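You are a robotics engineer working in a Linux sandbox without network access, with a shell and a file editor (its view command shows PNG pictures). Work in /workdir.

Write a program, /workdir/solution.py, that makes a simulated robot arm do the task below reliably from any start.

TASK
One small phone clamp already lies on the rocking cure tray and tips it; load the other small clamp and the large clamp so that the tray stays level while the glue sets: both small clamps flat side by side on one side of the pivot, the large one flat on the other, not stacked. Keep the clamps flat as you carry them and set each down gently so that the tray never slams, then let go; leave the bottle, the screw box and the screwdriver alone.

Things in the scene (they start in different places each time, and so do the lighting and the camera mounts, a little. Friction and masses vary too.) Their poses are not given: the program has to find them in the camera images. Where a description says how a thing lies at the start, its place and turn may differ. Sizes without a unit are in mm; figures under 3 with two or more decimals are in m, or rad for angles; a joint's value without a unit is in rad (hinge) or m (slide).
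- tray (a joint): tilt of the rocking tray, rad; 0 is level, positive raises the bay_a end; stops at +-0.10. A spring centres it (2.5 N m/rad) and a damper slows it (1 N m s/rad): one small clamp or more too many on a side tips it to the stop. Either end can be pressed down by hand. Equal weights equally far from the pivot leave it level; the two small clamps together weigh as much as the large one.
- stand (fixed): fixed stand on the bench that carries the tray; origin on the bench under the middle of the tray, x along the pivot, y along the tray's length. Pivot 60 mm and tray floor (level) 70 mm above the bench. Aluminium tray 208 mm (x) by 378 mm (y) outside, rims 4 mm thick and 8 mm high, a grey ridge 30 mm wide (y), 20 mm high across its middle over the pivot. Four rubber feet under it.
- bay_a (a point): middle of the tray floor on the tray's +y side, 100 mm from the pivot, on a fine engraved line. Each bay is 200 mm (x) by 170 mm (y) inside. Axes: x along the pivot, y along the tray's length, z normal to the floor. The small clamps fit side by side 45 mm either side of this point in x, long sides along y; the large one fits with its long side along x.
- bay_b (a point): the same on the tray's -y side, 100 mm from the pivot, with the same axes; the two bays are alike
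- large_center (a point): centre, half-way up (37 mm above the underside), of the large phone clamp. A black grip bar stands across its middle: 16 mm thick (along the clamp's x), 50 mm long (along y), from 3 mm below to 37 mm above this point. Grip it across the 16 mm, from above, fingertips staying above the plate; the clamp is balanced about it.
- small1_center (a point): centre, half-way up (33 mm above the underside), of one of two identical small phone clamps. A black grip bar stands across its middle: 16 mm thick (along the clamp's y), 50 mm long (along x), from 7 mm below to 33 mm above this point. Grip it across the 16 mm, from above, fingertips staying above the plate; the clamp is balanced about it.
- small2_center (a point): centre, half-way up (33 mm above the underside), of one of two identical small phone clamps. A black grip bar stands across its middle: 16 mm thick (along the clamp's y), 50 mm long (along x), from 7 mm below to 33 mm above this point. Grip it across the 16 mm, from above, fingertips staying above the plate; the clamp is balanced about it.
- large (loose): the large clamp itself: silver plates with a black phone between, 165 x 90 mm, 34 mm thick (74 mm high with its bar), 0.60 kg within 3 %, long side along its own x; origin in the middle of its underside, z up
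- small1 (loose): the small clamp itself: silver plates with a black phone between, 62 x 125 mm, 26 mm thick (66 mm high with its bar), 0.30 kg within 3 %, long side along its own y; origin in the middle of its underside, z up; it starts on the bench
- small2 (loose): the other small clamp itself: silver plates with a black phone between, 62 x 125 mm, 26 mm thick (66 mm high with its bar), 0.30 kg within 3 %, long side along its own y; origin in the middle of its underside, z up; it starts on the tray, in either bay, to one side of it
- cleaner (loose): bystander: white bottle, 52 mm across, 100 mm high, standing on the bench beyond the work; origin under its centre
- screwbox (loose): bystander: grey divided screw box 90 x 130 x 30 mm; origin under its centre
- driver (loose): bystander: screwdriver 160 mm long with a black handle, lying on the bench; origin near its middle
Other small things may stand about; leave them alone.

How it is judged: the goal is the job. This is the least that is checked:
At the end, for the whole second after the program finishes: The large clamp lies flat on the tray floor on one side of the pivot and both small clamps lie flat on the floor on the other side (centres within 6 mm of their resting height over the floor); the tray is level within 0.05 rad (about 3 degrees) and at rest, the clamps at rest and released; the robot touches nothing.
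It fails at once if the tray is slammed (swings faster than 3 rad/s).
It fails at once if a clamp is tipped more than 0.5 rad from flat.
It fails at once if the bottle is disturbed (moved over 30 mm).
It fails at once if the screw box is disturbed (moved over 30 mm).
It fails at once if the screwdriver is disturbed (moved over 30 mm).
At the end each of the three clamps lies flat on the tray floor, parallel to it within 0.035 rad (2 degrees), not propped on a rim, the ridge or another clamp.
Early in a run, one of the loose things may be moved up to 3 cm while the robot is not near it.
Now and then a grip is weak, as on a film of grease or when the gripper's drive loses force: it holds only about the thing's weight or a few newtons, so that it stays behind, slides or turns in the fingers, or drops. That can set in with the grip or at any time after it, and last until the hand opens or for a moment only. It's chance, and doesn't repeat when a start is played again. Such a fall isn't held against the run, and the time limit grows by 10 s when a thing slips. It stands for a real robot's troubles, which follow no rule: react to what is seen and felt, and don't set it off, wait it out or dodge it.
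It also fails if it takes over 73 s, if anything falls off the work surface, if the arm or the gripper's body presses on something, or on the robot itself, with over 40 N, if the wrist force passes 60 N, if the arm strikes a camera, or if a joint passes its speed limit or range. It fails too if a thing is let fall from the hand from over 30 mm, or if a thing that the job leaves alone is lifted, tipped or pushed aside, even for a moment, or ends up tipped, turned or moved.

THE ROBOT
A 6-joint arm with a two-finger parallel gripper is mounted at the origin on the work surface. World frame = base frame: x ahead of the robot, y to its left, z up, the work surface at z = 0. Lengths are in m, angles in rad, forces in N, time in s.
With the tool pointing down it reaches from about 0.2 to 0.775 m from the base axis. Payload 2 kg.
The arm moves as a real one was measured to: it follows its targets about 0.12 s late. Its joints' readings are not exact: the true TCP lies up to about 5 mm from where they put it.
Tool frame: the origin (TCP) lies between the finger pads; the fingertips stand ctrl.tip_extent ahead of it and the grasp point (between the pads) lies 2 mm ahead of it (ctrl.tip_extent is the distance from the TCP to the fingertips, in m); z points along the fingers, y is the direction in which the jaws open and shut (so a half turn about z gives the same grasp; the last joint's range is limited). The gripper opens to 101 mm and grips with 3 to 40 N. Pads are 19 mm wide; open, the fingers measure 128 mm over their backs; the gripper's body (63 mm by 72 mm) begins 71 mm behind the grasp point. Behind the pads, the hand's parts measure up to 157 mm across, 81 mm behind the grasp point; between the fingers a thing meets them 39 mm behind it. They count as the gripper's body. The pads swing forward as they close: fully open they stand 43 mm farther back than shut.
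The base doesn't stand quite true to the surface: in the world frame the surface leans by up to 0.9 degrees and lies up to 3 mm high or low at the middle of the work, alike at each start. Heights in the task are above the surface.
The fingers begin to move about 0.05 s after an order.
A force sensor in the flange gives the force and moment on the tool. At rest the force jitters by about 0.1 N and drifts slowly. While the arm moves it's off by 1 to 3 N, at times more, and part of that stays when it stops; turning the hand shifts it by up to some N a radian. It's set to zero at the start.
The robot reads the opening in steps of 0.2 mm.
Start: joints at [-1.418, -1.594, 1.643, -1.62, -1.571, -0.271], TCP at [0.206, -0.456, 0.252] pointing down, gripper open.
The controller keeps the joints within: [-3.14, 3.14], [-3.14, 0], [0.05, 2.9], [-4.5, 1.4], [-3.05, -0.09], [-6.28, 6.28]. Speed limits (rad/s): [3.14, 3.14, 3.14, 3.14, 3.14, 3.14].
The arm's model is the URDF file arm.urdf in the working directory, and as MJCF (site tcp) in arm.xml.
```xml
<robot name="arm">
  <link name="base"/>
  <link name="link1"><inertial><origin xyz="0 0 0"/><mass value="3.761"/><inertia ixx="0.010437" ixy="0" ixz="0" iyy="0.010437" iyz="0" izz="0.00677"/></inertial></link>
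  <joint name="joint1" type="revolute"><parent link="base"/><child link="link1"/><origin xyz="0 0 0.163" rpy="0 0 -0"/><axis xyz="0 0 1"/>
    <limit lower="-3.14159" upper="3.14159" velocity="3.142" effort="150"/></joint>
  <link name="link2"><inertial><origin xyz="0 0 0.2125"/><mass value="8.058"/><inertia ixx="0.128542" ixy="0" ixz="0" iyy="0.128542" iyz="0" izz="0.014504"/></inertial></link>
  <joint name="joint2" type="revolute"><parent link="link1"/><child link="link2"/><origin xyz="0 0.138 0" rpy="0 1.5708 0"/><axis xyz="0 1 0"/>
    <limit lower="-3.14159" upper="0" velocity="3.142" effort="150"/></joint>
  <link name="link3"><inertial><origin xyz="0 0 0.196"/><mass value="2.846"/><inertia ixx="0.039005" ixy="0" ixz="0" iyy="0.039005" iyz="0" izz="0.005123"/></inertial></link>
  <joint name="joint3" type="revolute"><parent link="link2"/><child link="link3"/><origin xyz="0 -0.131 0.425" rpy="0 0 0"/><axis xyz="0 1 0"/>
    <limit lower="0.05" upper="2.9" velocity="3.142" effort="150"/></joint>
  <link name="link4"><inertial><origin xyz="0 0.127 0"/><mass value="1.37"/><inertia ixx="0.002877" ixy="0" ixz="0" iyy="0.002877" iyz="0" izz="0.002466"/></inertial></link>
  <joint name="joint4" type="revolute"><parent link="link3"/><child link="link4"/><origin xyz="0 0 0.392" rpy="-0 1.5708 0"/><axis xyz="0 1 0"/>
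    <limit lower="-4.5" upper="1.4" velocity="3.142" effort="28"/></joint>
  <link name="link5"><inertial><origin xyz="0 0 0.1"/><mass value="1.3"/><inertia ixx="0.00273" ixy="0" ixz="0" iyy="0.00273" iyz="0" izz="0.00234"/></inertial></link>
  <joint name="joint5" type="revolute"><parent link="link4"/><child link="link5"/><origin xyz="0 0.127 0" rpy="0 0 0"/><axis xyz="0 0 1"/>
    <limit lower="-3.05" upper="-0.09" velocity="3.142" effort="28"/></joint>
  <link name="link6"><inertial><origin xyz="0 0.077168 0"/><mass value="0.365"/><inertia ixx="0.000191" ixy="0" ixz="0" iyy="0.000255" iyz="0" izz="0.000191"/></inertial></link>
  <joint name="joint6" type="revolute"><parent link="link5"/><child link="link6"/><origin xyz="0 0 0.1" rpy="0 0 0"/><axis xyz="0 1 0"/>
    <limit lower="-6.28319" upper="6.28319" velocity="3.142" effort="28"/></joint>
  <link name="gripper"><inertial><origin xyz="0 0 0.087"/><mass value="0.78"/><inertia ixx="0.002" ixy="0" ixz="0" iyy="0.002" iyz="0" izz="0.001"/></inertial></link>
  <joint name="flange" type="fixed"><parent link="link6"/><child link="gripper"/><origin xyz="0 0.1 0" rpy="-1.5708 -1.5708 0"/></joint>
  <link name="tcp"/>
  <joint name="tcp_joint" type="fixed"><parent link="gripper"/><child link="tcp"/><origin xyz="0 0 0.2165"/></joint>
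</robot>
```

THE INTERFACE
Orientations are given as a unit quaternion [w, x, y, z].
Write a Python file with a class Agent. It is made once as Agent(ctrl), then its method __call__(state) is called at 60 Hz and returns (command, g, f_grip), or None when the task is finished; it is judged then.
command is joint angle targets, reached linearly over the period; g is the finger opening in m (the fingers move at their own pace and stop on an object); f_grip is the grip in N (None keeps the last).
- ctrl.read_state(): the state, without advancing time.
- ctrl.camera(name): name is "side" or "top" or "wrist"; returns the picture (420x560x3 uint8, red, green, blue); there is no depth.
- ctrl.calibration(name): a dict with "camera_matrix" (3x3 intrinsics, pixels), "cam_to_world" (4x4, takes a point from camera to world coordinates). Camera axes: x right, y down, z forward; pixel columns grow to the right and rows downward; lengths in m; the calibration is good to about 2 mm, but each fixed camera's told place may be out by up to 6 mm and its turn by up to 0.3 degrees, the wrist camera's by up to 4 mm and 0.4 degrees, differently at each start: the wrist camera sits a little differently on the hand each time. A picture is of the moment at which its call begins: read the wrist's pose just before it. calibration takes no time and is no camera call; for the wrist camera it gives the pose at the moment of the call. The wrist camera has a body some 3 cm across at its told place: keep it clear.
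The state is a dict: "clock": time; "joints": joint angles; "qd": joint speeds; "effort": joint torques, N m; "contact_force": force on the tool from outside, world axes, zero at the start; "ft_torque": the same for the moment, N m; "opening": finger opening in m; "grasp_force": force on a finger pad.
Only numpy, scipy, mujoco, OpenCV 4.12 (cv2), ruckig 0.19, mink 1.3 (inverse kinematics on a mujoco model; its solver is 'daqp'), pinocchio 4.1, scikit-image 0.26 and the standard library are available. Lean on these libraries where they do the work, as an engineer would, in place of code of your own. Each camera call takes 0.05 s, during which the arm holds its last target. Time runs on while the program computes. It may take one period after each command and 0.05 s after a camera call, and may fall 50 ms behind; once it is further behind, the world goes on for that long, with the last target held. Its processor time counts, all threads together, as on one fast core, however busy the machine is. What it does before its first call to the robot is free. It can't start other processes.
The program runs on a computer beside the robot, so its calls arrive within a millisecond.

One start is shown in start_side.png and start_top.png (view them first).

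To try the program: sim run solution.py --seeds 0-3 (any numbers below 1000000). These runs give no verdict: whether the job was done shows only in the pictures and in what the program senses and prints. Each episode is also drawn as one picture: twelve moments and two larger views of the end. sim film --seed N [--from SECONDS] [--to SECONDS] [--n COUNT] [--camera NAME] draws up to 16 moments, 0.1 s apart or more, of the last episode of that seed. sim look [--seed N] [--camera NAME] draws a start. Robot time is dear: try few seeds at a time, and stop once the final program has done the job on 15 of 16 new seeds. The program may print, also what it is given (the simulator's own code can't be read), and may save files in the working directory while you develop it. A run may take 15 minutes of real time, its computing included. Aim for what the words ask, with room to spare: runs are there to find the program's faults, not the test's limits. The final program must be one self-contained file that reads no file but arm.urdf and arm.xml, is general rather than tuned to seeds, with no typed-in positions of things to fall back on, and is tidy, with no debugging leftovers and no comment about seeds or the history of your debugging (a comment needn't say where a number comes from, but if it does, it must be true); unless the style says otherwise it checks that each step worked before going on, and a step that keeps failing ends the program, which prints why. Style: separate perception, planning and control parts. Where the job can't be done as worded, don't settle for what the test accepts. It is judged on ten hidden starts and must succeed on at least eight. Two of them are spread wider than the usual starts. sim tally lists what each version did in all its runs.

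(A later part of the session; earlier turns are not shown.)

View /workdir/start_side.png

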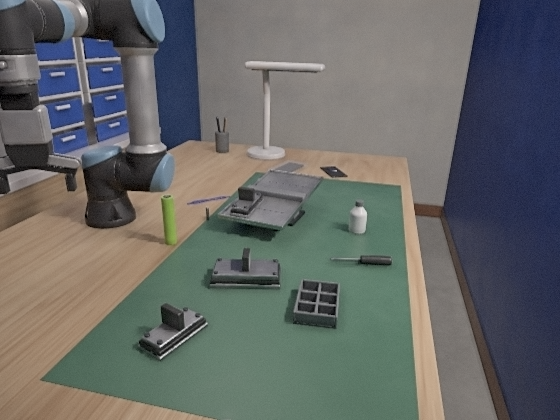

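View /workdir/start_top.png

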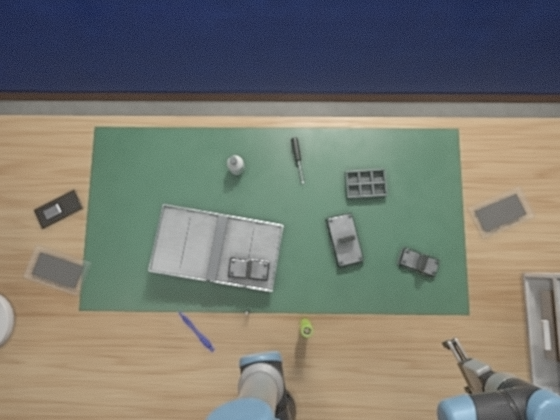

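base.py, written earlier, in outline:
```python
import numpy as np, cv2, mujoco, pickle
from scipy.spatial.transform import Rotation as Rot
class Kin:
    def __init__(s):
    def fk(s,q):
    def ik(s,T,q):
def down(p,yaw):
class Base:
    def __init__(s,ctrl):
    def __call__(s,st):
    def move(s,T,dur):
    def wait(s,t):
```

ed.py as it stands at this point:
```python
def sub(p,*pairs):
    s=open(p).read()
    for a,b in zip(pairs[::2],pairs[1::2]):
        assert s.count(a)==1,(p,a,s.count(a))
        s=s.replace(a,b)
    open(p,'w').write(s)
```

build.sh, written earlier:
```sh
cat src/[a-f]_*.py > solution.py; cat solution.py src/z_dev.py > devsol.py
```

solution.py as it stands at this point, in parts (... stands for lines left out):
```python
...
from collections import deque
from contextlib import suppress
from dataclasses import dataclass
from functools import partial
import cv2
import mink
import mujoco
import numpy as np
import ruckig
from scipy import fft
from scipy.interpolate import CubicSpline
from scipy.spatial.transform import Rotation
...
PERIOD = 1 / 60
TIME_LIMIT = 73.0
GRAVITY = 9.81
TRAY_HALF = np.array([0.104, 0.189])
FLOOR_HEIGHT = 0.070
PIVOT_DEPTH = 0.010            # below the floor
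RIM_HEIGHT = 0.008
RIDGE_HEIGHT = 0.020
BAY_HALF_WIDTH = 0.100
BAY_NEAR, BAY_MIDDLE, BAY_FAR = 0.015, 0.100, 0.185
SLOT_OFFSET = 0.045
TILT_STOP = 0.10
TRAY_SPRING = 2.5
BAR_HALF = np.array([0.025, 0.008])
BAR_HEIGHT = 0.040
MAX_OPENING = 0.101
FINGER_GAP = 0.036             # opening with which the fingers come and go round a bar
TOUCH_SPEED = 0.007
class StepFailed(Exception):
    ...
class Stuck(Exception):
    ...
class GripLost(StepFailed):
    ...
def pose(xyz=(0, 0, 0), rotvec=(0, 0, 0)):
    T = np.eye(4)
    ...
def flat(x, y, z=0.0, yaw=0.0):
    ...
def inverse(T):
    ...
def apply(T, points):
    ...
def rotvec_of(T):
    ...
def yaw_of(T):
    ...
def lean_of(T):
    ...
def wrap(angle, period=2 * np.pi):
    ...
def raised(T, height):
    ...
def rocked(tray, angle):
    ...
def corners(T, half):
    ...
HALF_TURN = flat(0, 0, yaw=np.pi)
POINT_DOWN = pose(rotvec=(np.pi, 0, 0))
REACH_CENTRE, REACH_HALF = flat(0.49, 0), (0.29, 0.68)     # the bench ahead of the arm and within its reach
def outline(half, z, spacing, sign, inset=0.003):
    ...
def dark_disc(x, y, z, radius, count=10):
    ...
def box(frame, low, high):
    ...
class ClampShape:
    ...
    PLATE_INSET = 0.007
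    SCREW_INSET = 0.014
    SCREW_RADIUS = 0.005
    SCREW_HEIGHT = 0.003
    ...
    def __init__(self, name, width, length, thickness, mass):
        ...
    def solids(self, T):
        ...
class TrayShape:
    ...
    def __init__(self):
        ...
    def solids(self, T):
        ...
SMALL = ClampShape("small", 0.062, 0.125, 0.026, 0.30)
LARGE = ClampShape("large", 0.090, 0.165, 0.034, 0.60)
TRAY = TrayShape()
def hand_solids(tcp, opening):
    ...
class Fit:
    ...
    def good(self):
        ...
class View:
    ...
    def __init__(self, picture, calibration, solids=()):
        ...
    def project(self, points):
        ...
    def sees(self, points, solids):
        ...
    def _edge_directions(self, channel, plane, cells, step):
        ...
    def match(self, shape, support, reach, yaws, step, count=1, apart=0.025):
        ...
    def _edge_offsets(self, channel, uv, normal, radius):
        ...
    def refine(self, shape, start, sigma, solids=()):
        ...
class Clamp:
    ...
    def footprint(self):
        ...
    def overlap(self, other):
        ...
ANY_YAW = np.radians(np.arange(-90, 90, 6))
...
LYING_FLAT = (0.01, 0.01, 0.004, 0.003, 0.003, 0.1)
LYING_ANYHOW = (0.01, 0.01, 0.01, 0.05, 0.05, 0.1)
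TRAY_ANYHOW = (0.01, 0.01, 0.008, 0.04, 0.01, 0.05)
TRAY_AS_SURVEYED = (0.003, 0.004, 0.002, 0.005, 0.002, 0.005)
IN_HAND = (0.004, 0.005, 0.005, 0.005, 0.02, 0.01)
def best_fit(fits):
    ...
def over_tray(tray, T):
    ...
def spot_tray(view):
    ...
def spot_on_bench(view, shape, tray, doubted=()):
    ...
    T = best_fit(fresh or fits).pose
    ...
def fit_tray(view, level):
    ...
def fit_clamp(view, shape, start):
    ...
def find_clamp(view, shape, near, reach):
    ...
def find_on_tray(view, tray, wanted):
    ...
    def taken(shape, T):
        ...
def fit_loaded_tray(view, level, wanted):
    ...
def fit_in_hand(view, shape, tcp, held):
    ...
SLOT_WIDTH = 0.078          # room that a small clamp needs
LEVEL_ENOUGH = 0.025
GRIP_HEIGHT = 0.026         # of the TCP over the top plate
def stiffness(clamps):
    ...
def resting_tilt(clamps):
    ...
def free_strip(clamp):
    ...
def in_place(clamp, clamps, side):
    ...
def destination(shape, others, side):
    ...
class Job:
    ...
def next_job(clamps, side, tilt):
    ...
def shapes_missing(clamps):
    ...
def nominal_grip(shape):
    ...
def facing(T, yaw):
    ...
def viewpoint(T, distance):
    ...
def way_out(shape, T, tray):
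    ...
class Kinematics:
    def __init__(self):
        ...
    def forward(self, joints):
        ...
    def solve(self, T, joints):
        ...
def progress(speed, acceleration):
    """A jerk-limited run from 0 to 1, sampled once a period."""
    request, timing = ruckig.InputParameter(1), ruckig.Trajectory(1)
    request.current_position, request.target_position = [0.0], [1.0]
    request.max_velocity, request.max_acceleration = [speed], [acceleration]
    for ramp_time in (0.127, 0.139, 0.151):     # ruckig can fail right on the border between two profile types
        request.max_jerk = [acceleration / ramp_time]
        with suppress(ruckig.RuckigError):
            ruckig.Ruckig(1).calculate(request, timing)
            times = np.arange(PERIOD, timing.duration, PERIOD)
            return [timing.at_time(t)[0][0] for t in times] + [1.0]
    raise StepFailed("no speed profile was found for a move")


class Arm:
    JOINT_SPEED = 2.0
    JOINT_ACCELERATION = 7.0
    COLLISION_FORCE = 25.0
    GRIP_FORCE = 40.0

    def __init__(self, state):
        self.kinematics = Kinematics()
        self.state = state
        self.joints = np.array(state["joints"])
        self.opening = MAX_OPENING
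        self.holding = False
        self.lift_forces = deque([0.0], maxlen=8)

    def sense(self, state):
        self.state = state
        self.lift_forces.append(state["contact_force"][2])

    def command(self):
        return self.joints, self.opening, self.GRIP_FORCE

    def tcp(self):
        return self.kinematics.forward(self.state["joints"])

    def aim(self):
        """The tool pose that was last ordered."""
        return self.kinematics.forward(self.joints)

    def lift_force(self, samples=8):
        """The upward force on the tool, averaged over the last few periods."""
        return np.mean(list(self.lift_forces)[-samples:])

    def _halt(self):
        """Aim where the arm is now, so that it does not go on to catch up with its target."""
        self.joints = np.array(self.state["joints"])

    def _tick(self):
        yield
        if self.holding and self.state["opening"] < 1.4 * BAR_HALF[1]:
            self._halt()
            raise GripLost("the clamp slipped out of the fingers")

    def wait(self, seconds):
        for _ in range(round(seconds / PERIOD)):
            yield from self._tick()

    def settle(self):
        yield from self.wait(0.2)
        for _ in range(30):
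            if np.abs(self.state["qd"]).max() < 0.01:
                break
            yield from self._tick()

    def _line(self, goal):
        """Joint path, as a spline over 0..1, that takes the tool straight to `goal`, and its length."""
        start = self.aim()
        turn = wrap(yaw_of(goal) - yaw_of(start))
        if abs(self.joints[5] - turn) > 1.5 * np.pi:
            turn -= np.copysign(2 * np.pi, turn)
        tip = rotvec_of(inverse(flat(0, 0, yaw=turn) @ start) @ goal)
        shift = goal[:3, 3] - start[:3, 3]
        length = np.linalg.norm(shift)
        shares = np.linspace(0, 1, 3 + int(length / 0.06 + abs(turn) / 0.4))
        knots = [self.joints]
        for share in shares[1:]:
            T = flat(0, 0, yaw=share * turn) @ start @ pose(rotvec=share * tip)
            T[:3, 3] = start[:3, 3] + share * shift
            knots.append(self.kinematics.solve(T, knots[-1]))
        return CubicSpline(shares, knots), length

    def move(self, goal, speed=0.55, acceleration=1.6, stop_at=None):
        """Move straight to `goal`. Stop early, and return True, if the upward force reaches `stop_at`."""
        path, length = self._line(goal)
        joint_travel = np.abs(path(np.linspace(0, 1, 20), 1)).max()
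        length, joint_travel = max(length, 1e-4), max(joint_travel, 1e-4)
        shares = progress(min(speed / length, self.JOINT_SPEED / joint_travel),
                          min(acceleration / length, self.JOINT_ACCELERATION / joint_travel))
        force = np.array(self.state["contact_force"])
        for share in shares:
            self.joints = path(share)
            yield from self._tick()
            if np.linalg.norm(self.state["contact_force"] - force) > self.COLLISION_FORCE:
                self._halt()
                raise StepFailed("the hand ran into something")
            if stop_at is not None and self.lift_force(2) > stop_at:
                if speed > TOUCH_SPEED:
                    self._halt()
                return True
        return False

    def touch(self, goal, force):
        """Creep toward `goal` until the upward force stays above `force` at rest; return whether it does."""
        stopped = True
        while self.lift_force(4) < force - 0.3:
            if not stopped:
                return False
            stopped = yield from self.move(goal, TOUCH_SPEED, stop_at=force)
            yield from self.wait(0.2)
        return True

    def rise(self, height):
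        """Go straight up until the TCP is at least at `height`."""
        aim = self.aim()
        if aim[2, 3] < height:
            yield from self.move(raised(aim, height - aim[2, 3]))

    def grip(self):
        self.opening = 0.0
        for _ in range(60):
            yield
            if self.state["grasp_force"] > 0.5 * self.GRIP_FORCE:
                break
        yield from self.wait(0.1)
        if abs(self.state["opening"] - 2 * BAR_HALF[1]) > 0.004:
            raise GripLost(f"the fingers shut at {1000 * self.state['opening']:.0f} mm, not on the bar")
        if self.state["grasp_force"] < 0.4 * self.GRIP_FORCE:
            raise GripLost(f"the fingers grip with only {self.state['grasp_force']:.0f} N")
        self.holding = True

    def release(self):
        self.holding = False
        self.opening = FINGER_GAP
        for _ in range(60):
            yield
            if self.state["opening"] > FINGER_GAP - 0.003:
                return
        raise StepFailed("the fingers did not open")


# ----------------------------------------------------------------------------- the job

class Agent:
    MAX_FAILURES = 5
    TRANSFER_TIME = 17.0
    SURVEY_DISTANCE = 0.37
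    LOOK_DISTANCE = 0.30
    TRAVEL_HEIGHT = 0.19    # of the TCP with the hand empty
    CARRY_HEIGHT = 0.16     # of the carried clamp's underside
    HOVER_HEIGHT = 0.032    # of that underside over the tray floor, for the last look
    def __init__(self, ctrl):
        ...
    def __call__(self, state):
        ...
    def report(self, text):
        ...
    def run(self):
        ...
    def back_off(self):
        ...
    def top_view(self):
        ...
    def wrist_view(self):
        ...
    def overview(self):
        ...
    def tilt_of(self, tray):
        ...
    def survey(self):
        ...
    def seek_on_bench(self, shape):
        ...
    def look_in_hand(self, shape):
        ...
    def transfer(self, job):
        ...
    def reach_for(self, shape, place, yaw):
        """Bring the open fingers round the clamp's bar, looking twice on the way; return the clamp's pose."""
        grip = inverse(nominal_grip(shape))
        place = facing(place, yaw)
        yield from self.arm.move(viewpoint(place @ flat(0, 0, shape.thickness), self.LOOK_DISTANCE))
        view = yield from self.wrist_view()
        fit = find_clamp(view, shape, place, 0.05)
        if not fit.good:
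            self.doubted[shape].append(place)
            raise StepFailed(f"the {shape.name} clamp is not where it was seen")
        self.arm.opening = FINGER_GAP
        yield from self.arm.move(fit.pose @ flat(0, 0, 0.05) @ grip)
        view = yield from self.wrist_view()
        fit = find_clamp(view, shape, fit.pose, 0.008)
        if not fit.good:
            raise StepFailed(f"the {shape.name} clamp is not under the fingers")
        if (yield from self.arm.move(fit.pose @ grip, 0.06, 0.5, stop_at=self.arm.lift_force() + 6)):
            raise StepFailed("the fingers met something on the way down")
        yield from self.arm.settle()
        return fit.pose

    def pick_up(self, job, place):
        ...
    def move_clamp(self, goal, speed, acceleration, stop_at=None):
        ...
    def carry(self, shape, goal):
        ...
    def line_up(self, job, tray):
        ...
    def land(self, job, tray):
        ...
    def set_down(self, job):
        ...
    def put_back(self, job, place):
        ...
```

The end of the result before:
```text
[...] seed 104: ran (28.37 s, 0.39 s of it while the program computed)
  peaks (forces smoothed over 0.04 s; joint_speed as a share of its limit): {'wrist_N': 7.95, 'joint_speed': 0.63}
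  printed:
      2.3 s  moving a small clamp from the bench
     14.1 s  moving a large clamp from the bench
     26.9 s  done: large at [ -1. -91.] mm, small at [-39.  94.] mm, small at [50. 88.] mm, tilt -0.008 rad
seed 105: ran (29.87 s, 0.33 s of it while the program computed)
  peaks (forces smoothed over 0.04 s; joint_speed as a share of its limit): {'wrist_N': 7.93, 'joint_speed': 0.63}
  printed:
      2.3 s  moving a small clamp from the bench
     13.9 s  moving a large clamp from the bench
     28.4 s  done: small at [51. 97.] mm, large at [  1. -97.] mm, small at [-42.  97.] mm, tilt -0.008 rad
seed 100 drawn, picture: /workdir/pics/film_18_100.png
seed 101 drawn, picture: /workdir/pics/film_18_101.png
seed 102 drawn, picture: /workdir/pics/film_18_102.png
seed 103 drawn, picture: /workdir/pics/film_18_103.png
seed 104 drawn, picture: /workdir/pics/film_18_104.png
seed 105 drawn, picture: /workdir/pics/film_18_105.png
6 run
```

```bash
cd /workdir; sim run solution.py --seeds 106-110
```

View /workdir/pics/film_18_100.png

```text
seed 106: ran (35.37 s, 0.9 s of it while the program computed)
  peaks (forces smoothed over 0.04 s; joint_speed as a share of its limit): {'wrist_N': 40.03, 'joint_speed': 0.62}
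  printed:
      2.4 s  moving a small clamp from the bench
      5.2 s  step failed: the hand ran into something
      7.5 s  moving a small clamp from the bench
     19.4 s  moving a large clamp from the bench
     34.0 s  done: small at [  45. -105.] mm, small at [ -49. -110.] mm, large at [ -0. 108.] mm, tilt -0.002 rad
seed 107: ran (30.32 s, 0.49 s of it while the program computed)
  peaks (forces smoothed over 0.04 s; joint_speed as a share of its limit): {'wrist_N': 7.92, 'joint_speed': 0.63}
  printed:
      2.5 s  moving a small clamp from the bench
     15.6 s  moving a large clamp from the bench
     28.9 s  done: small at [-48.  93.] mm, small at [44. 94.] mm, large at [  1. -93.] mm, tilt -0.007 rad
seed 108: ran (30.64 s, 0.59 s of it while the program computed)
  peaks (forces smoothed over 0.04 s; joint_speed as a share of its limit): {'wrist_N': 7.86, 'joint_speed': 0.62}
  printed:
      2.4 s  moving a small clamp from the bench
     13.9 s  moving a large clamp from the bench
     29.2 s  done: small at [-45. -94.] mm, small at [ 43. -90.] mm, large at [-1. 93.] mm, tilt +0.012 rad
seed 109: ran (30.64 s, 0.49 s of it while the program computed)
  peaks (forces smoothed over 0.04 s; joint_speed as a share of its limit): {'wrist_N': 7.94, 'joint_speed': 0.63}
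  printed:
      2.5 s  moving a small clamp from the bench
     15.1 s  moving a large clamp from the bench
     29.2 s  done: small at [ 45. 105.] mm, large at [  -1. -107.] mm, small at [-45. 109.] mm, tilt -0.008 rad
seed 110: ran (29.87 s, 0.55 s of it while the program computed)
  peaks (forces smoothed over 0.04 s; joint_speed as a share of its limit): {'wrist_N': 8.06, 'joint_speed': 0.63}
  printed:
      2.4 s  moving a small clamp from the bench
     14.9 s  moving a large clamp from the bench
     28.5 s  done: small at [ 43. 106.] mm, small at [-48. 107.] mm, large at [  -1. -107.] mm, tilt +0.001 rad
seed 106 drawn, picture: /workdir/pics/film_23_106.png
seed 107 drawn, picture: /workdir/pics/film_23_107.png
seed 108 drawn, picture: /workdir/pics/film_23_108.png
seed 109 drawn, picture: /workdir/pics/film_23_109.png
seed 110 drawn, picture: /workdir/pics/film_23_110.png
5 run
```

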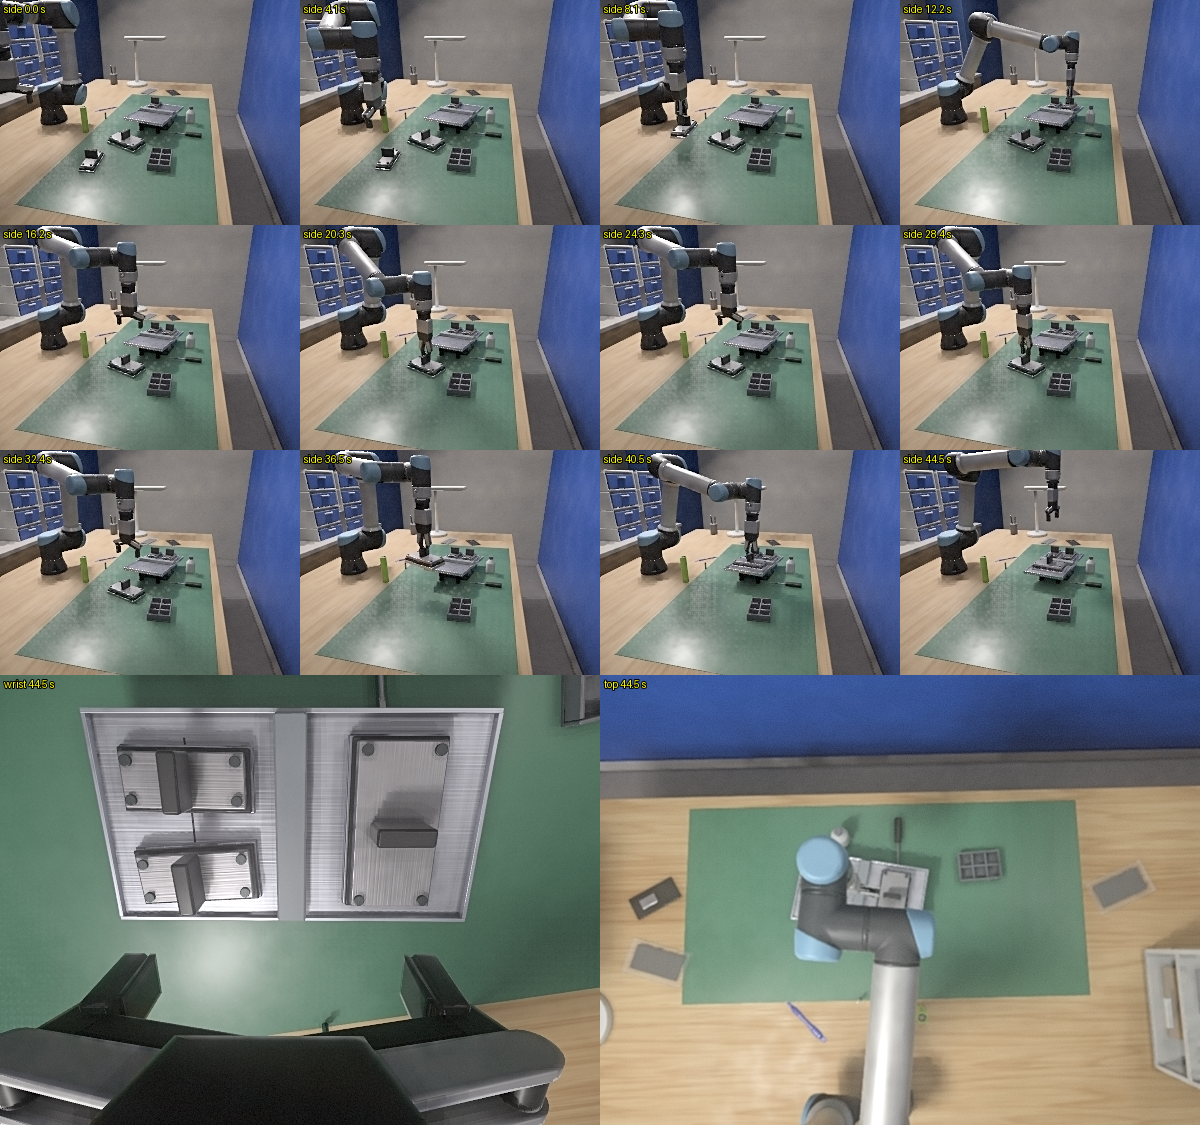

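```bash
cd /workdir; sim film --seed 106 --from 3.8 --to 5.3 --n 16 --camera wrist; sim run devsol.py --seeds 106 | head -20
```

```text
picture: /workdir/pics/part_0_106.png
seed 106: ran (35.11 s, 0.72 s of it while the program computed)
  peaks (forces smoothed over 0.04 s; joint_speed as a share of its limit): {'wrist_N': 40.31, 'joint_speed': 0.62}
  printed:
    id 0.4316
           spot_on_bench [ 445.8   -190.1      0.       0.       0.      -0.147]
           spot_on_bench [ 587.1   -266.6      0.       0.       0.       1.322]
           fit_tray 0.84 [525.6   124.7    74.2    -0.009  -0.099  -0.022]
           fit_loaded_tray [525.6   124.6    74.2    -0.01   -0.1    -0.022]small[ -48.4   -109.2      0.1      0.001    0.001   -0.099]
      2.2 s  tilt 0.100 predicted 0.100
      2.2 s  moving a small clamp from the bench
           find_clamp 0.87 [ 448.    -185.1      4.3     -0.      -0.      -0.145]
           find_clamp 0.84 [ 453.5   -209.5      6.       0.013   -0.001   -0.151]
      5.1 s  step failed: the hand ran into something
           fit_tray 0.84 [525.5   124.7    74.1    -0.011  -0.099  -0.022]
           fit_loaded_tray [525.5   124.7    74.1    -0.011  -0.1    -0.022]small[ -48.1   -108.9      0.8      0.       0.001   -0.1  ]
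      7.3 s  tilt 0.100 predicted 0.100
           spot_on_bench [ 452.5   -215.4      0.       0.       0.      -0.144]
      7.3 s  moving a small clamp from the bench
           find_clamp 0.88 [ 454.4   -210.3      4.9     -0.      -0.001   -0.149]
           find_clamp 0.82 [ 454.3   -210.6      6.2     -0.      -0.001   -0.149]
```

View /workdir/pics/part_0_106.png

```bash
cd /workdir; python3 - <<'E'
import pickle,numpy as np
from base import Kin
k=Kin();l,sh,_=pickle.load(open('d/r0.4316.pkl','rb'));print([s['st']['clock'] for s in sh[:5]])
for s in l:
    if 4.9<s['clock']<5.4: print('%.2f'%s['clock'],k.fk(s['joints'])[:3,3]*1e3,k.fk(s['cmd'])[2,3]*1e3,s['contact_force'])
E
```

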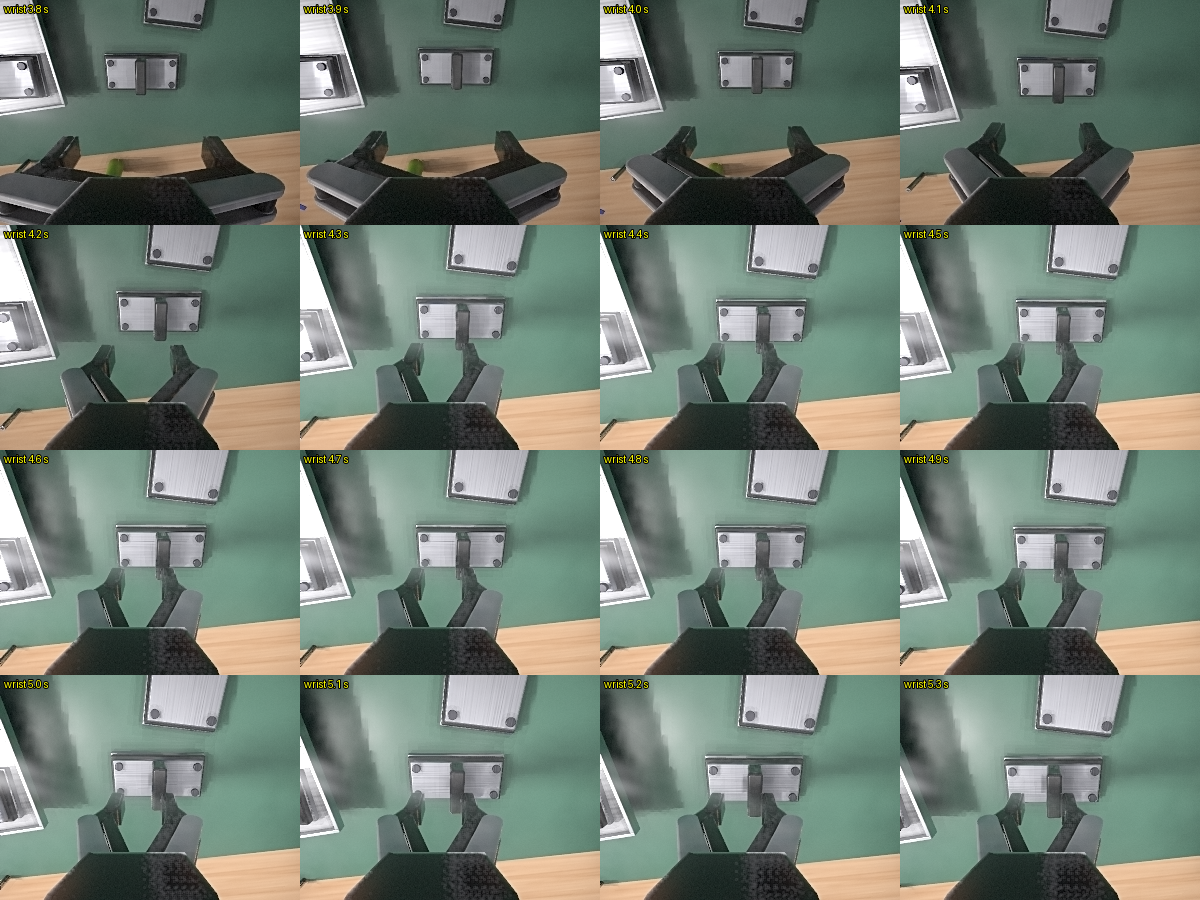

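```text
[0.0, 2.2167, 3.5667, 4.4, 7.3333]
4.92 [ 449.6082 -191.4885   93.8509] 88.01926498927875 [-1.9083 -1.2455  0.8569]
4.93 [ 449.7232 -191.9301   92.9686] 87.1334019902773 [-2.4716 -1.1608  1.2915]
4.95 [ 449.8332 -192.3803   92.09  ] 86.24759022000775 [-1.69   -1.5887  1.155 ]
4.97 [ 449.9459 -192.8259   91.2065] 85.36182129043019 [-1.5631 -1.6202  1.288 ]
4.98 [ 450.0551 -193.269    90.3184] 84.47608677155627 [-2.2753 -1.6091  1.0705]
5.00 [ 450.168  -193.7155   89.4336] 83.59037819165027 [-2.1975 -1.2299  1.5614]
5.02 [ 450.2791 -194.1609   88.5485] 82.70468703743705 [-1.147  -1.4816  1.2748]
5.03 [ 450.3922 -194.6084   87.6625] 81.81900475430659 [-1.8624 -1.445   1.5891]
5.05 [ 450.5058 -195.0519   86.7761] 80.93332274652445 [-1.8549 -1.8552  1.2692]
5.07 [ 450.622  -195.5027   85.89  ] 80.04763237743815 [-1.1597 -1.8426  1.4292]
5.08 [ 450.7333 -195.9501   85.0023] 79.16192496969282 [-0.968  -1.5771  0.0385]
5.10 [ 450.8445 -196.3977   84.1182] 78.27619180543954 [-3.5917  1.1548 11.1438]
5.12 [ 451.0466 -196.9103   83.4323] 77.39042412655218 [-7.8077  6.7173 37.9906]
5.13 [ 451.5828 -197.6229   83.1789] 83.43234514477565 [-7.6724  7.6659 47.3811]
5.15 [ 452.1436 -198.3394   83.0462] 83.43234514477565 [-7.4077  7.793  53.7422]
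5.17 [ 452.5344 -198.7821   83.2379] 83.43234514477565 [-6.8677  6.4251 45.7747]
5.18 [ 452.6351 -198.8056   83.4513] 83.43234514477565 [-5.5945  4.9844 34.3551]
5.20 [ 452.5923 -198.5837   83.6478] 83.43234514477565 [-2.1225  2.3524 24.3588]
5.22 [ 452.5368 -198.4154   83.825 ] 83.43234514477565 [ 0.0522 -0.8412 16.4956]
5.23 [ 452.4741 -198.2953   83.9722] 83.43234514477565 [ 0.8579 -2.6496 12.7421]
5.25 [ 452.3394 -198.163    84.0473] 83.43234514477565 [-0.8577 -2.4279 10.6619]
5.27 [ 452.1668 -198.0292   84.0814] 83.43234514477565 [-0.81   -2.4178  9.9275]
5.28 [ 452.0252 -197.9135   84.1061] 83.43234514477565 [-0.9983 -2.2237  9.1658]
5.30 [ 451.9191 -197.812    84.124 ] 83.43234514477565 [-1.5035 -2.3283  8.8821]
5.32 [ 451.8413 -197.7313   84.1396] 83.43234514477565 [-1.3055 -2.4739  8.3418]
5.33 [ 451.7814 -197.6724   84.1507] 83.43234514477565 [-1.6068 -2.6405  8.243 ]
5.35 [ 451.731  -197.6239   84.1494] 83.43234514477565 [-1.2856 -2.4326  7.7426]
5.37 [ 451.6992 -197.5906   84.1538] 83.43234514477565 [-1.4863 -2.4505  7.9161]
5.38 [ 451.6785 -197.5663   84.1572] 83.44206895263132 [-1.4425 -2.6105  7.765 ]
```

```bash
cd /workdir; python3 - <<'E'
from ed import sub
sub('src/f_agent.py','''        yield from self.arm.move(fit.pose @ flat(0, 0, 0.05) @ grip)
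        view = yield from self.wrist_view()
        fit = find_clamp(view, shape, fit.pose, 0.008)
        if not fit.good:
            raise StepFailed(f"the {shape.name} clamp is not under the fingers")
        if (yield from self.arm.move(fit.pose @ grip, 0.06, 0.5, stop_at=self.arm.lift_force() + 6)):
''','''        for _ in range(3):
            place = fit.pose
            yield from self.arm.move(place @ flat(0, 0, 0.047) @ grip)
            view = yield from self.wrist_view()
            fit = find_clamp(view, shape, place, 0.035)
            correction = inverse(place) @ fit.pose
            if not fit.good:
                raise StepFailed(f"the {shape.name} clamp is not under the fingers")
            if np.hypot(*correction[:2, 3]) < 0.003 and abs(yaw_of(correction)) < 0.05:
                break
        else:
            raise StepFailed(f"the fingers do not line up over the {shape.name} clamp")
        if (yield from self.arm.move(fit.pose @ grip, 0.03, 0.5, stop_at=self.arm.lift_force() + 5)):
''',
'''"""Bring the open fingers round the clamp's bar, looking twice on the way; return the clamp's pose."""''','''"""Line the open fingers up over the clamp's bar, then lower them round it; return the clamp's pose."""''',
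'TRANSFER_TIME = 17.0','TRANSFER_TIME = 18.0')
E
sh build.sh; sim run solution.py --seeds 106; sim run solution.py --seeds 200-204
```

```text
seed 106: ran (31.62 s, 0.33 s of it while the program computed)
  peaks (forces smoothed over 0.04 s; joint_speed as a share of its limit): {'wrist_N': 8.09, 'joint_speed': 0.62}
  printed:
      2.2 s  moving a small clamp from the bench
     15.0 s  moving a large clamp from the bench
     30.2 s  done: small at [  45. -105.] mm, small at [ -49. -110.] mm, large at [  0. 108.] mm, tilt -0.001 rad
seed 106 drawn, picture: /workdir/pics/film_25_106.png
1 run
seed 200: ran (31.05 s, 0.55 s of it while the program computed)
  peaks (forces smoothed over 0.04 s; joint_speed as a share of its limit): {'wrist_N': 8.21, 'joint_speed': 0.63}
  printed:
      2.4 s  moving a small clamp from the bench
     15.8 s  moving a large clamp from the bench
     29.6 s  done: large at [   0. -108.] mm, small at [-44. 110.] mm, small at [ 45. 105.] mm, tilt +0.009 rad
seed 201: ran (31.83 s, 0.47 s of it while the program computed)
  peaks (forces smoothed over 0.04 s; joint_speed as a share of its limit): {'wrist_N': 7.81, 'joint_speed': 0.63}
  printed:
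      2.4 s  moving a small clamp from the bench
     14.9 s  moving a large clamp from the bench
     30.4 s  done: small at [ 44. -99.] mm, small at [ -43. -101.] mm, large at [  2. 102.] mm, tilt +0.003 rad
seed 202: ran (32.5 s, 0.55 s of it while the program computed)
  peaks (forces smoothed over 0.04 s; joint_speed as a share of its limit): {'wrist_N': 8.01, 'joint_speed': 0.62}
  printed:
      2.4 s  moving a small clamp from the bench
     15.4 s  moving a large clamp from the bench
     31.1 s  done: small at [  44. -105.] mm, large at [  1. 108.] mm, small at [ -47. -110.] mm, tilt +0.001 rad
seed 203: ran (30.52 s, 0.55 s of it while the program computed)
  peaks (forces smoothed over 0.04 s; joint_speed as a share of its limit): {'wrist_N': 8.16, 'joint_speed': 0.63}
  printed:
      2.4 s  moving a small clamp from the bench
     15.4 s  moving a large clamp from the bench
     29.1 s  done: large at [   0. -105.] mm, small at [-39. 104.] mm, small at [ 51. 105.] mm, tilt -0.001 rad
seed 204: ran (31.35 s, 0.58 s of it while the program computed)
  peaks (forces smoothed over 0.04 s; joint_speed as a share of its limit): {'wrist_N': 8.07, 'joint_speed': 0.63}
  printed:
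      2.4 s  moving a small clamp from the bench
     15.6 s  moving a large clamp from the bench
     29.9 s  done: small at [-46. 105.] mm, small at [ 44. 105.] mm, large at [  -0. -106.] mm, tilt +0.002 rad
seed 200 drawn, picture: /workdir/pics/film_30_200.png
seed 201 drawn, picture: /workdir/pics/film_30_201.png
seed 202 drawn, picture: /workdir/pics/film_30_202.png
seed 203 drawn, picture: /workdir/pics/film_30_203.png
seed 204 drawn, picture: /workdir/pics/film_30_204.png
5 run
```

```bash
cd /workdir; sim run solution.py --seeds 205-210 | grep -v drawn; sim run solution.py --seeds 211-215 | grep -v drawn; python3 - <<'E'
import cv2,glob,numpy as np
ims=[]
for s in range(200,216):
    im=cv2.imread(glob.glob(f'pics/film_*_{s}.png')[0]);a=im[675:950,40:560].copy();b=cv2.resize(np.vstack([im[:225,:300],im[450:675,900:]]),(183,275));cv2.putText(a,str(s),(0,268),0,.7,(0,255,255),2);ims.append(np.hstack([a,b]))
ims+=[ims[0]*0]*2
cv2.imwrite('m.png',np.vstack([np.hstack(ims[i:i+3]) for i in range(0,18,3)]))
E
sim tally
```

View /workdir/m.png

```text
seed 205: ran (32.21 s, 0.53 s of it while the program computed)
  peaks (forces smoothed over 0.04 s; joint_speed as a share of its limit): {'wrist_N': 8.06, 'joint_speed': 0.63}
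  printed:
      2.4 s  moving a small clamp from the bench
     14.6 s  moving a large clamp from the bench
     30.8 s  done: small at [ -46. -103.] mm, small at [  47. -105.] mm, large at [ -1. 106.] mm, tilt +0.000 rad
seed 206: ran (33.52 s, 0.46 s of it while the program computed)
  peaks (forces smoothed over 0.04 s; joint_speed as a share of its limit): {'wrist_N': 8.02, 'joint_speed': 0.63}
  printed:
      2.5 s  moving a small clamp from the bench
     16.2 s  moving a large clamp from the bench
     32.1 s  done: small at [ -52. -106.] mm, small at [  42. -106.] mm, large at [  0. 108.] mm, tilt -0.000 rad
seed 207: ran (33.26 s, 0.69 s of it while the program computed)
  peaks (forces smoothed over 0.04 s; joint_speed as a share of its limit): {'wrist_N': 8.11, 'joint_speed': 0.62}
  printed:
      2.3 s  moving a small clamp from the bench
     18.6 s  moving a large clamp from the bench
     31.8 s  done: small at [ 40. 100.] mm, small at [-47.  98.] mm, large at [  1. -91.] mm, tilt -0.018 rad
seed 208: ran (33.27 s, 0.48 s of it while the program computed)
  peaks (forces smoothed over 0.04 s; joint_speed as a share of its limit): {'wrist_N': 8.18, 'joint_speed': 0.63}
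  printed:
      2.5 s  moving a small clamp from the bench
     15.2 s  moving a large clamp from the bench
     31.8 s  done: small at [-46. -89.] mm, small at [ 45. -93.] mm, large at [ 1. 92.] mm, tilt -0.008 rad
seed 209: ran (31.27 s, 0.45 s of it while the program computed)
  peaks (forces smoothed over 0.04 s; joint_speed as a share of its limit): {'wrist_N': 8.03, 'joint_speed': 0.63}
  printed:
      2.3 s  moving a small clamp from the bench
     15.5 s  moving a large clamp from the bench
     29.8 s  done: large at [   0. -105.] mm, small at [ 44. 103.] mm, small at [-46. 104.] mm, tilt +0.003 rad
seed 210: ran (31.48 s, 0.32 s of it while the program computed)
  peaks (forces smoothed over 0.04 s; joint_speed as a share of its limit): {'wrist_N': 7.86, 'joint_speed': 0.63}
  printed:
      2.4 s  moving a small clamp from the bench
     16.0 s  moving a large clamp from the bench
     30.1 s  done: small at [-53. 109.] mm, small at [ 42. 107.] mm, large at [   1. -108.] mm, tilt -0.006 rad
6 run
seed 211: ran (32.47 s, 0.72 s of it while the program computed)
  peaks (forces smoothed over 0.04 s; joint_speed as a share of its limit): {'wrist_N': 8.0, 'joint_speed': 0.63}
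  printed:
      2.6 s  moving a small clamp from the bench
     15.3 s  moving a large clamp from the bench
     31.1 s  done: small at [ -44. -104.] mm, large at [  0. 106.] mm, small at [  48. -104.] mm, tilt -0.005 rad
seed 212: ran (33.37 s, 0.72 s of it while the program computed)
  peaks (forces smoothed over 0.04 s; joint_speed as a share of its limit): {'wrist_N': 8.05, 'joint_speed': 0.63}
  printed:
      2.8 s  moving a small clamp from the bench
     15.4 s  moving a large clamp from the bench
     31.9 s  done: small at [  43. -104.] mm, small at [ -48. -106.] mm, large at [ -3. 112.] mm, tilt -0.019 rad
seed 213: ran (33.02 s, 0.53 s of it while the program computed)
  peaks (forces smoothed over 0.04 s; joint_speed as a share of its limit): {'wrist_N': 8.1, 'joint_speed': 0.63}
  printed:
      2.7 s  moving a small clamp from the bench
     16.3 s  moving a large clamp from the bench
     31.6 s  done: small at [ 52. -89.] mm, small at [-41. -93.] mm, large at [ 0. 92.] mm, tilt -0.004 rad
seed 214: ran (33.48 s, 0.6 s of it while the program computed)
  peaks (forces smoothed over 0.04 s; joint_speed as a share of its limit): {'wrist_N': 7.98, 'joint_speed': 0.63}
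  printed:
      2.7 s  moving a small clamp from the bench
     15.7 s  moving a large clamp from the bench
     32.1 s  done: small at [  45. -100.] mm, small at [ -44. -100.] mm, large at [  2. 100.] mm, tilt +0.002 rad
seed 215: ran (32.18 s, 0.3 s of it while the program computed)
  peaks (forces smoothed over 0.04 s; joint_speed as a share of its limit): {'wrist_N': 8.07, 'joint_speed': 0.63}
  printed:
      2.4 s  moving a small clamp from the bench
     16.1 s  moving a large clamp from the bench
     30.8 s  done: large at [  1. -93.] mm, small at [44. 93.] mm, small at [-47.  90.] mm, tilt +0.009 rad
5 run
version 1, probe.py: 1 runs, on seeds 0; peak wrist force 0 N, highest fall 0 mm, largest shift of a thing to be left alone 0 mm
version 2, e0.py: 1 runs, on seeds 0; peak wrist force 10 N, highest fall 0 mm, largest shift of a thing to be left alone 0 mm
version 3, devsol.py: 6 runs, on seeds 0,2,5,8,28,32; peak wrist force 8 N, highest fall 0 mm, largest shift of a thing to be left alone 0 mm
version 4, inj1.py: 1 runs, on seeds 3; peak wrist force 8 N, highest fall 4 mm, largest shift of a thing to be left alone 0 mm
version 5, inj2.py: 1 runs, on seeds 10; peak wrist force 10 N, highest fall 105 mm, largest shift of a thing to be left alone 0 mm
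version 6, inj1.py: 1 runs, on seeds 12; peak wrist force 8 N, highest fall 0 mm, largest shift of a thing to be left alone 0 mm
version 7, inj1.py: 1 runs, on seeds 24; peak wrist force 15 N, highest fall 0 mm, largest shift of a thing to be left alone 0 mm
version 8, solution.py: 11 runs, on seeds 100-110; peak wrist force 40 N, highest fall 0 mm, largest shift of a thing to be left alone 0 mm
version 9, devsol.py: 1 runs, on seeds 106; peak wrist force 40 N, highest fall 0 mm, largest shift of a thing to be left alone 0 mm
version 10, solution.py as it stands: 17 runs, on seeds 106,200-215; peak wrist force 8 N, highest fall 0 mm, largest shift of a thing to be left alone 0 mm
```

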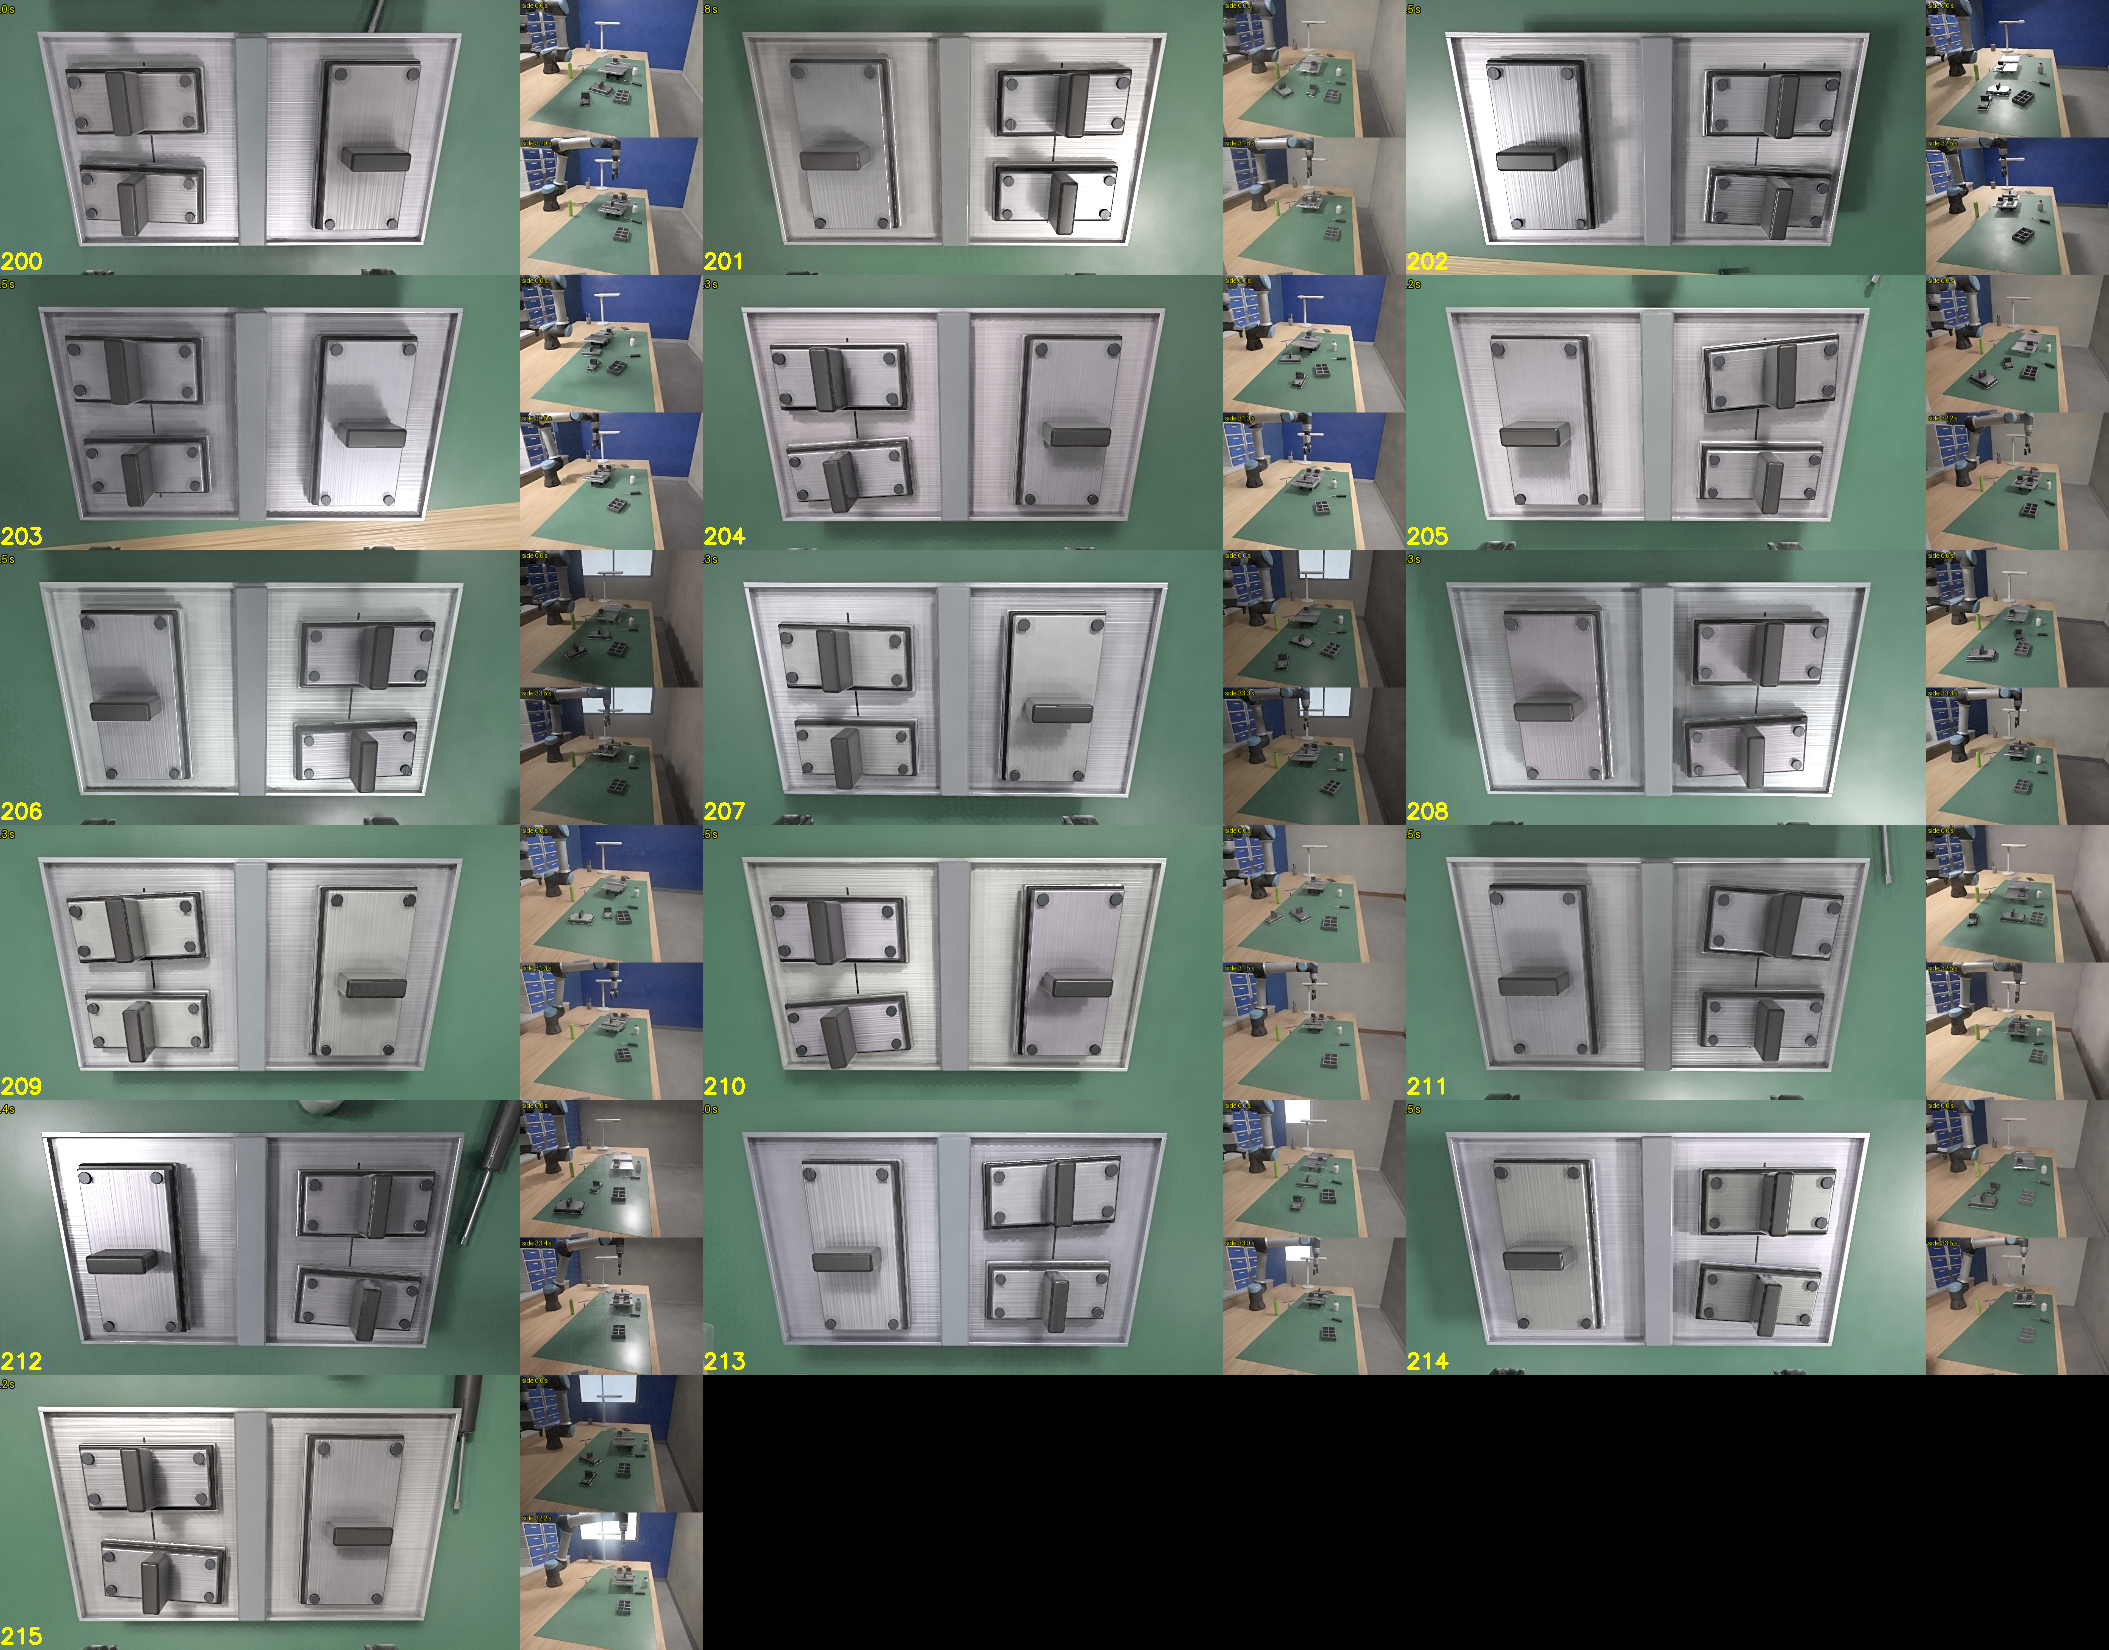

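```bash
cd /workdir; grep -nEi 'seed|pickle|open\(|debug|imwrite' solution.py; grep -n 'print(\|\.xml' solution.py; awk 'length>120' solution.py; mkdir -p dev && mv t[0-9].py inj*.py devsol.py e0.py probe.py base.py dev.py ed.py plot.py viz.py build.sh src d m.png m2.png dev/; rm -rf __pycache__; ls; sim tally | tail -1
```

```text
341:    def footprint(self):
346:        a, b = (1000 * c.footprint().astype(np.float32) for c in (self, other))
481:    x = clamp.footprint()[:, 0]
488:    x, y = clamp.footprint().T
577:        self.config = mink.Configuration(mujoco.MjModel.from_xml_path("arm.xml"))
771:        print(f"{self.arm.state['clock']:5.1f} s  {text}")
arm.urdf
arm.xml
dev
pics
solution.py
start_side.png
start_top.png
version 10, solution.py as it stands: 17 runs, on seeds 106,200-215; peak wrist force 8 N, highest fall 0 mm, largest shift of a thing to be left alone 0 mm
```

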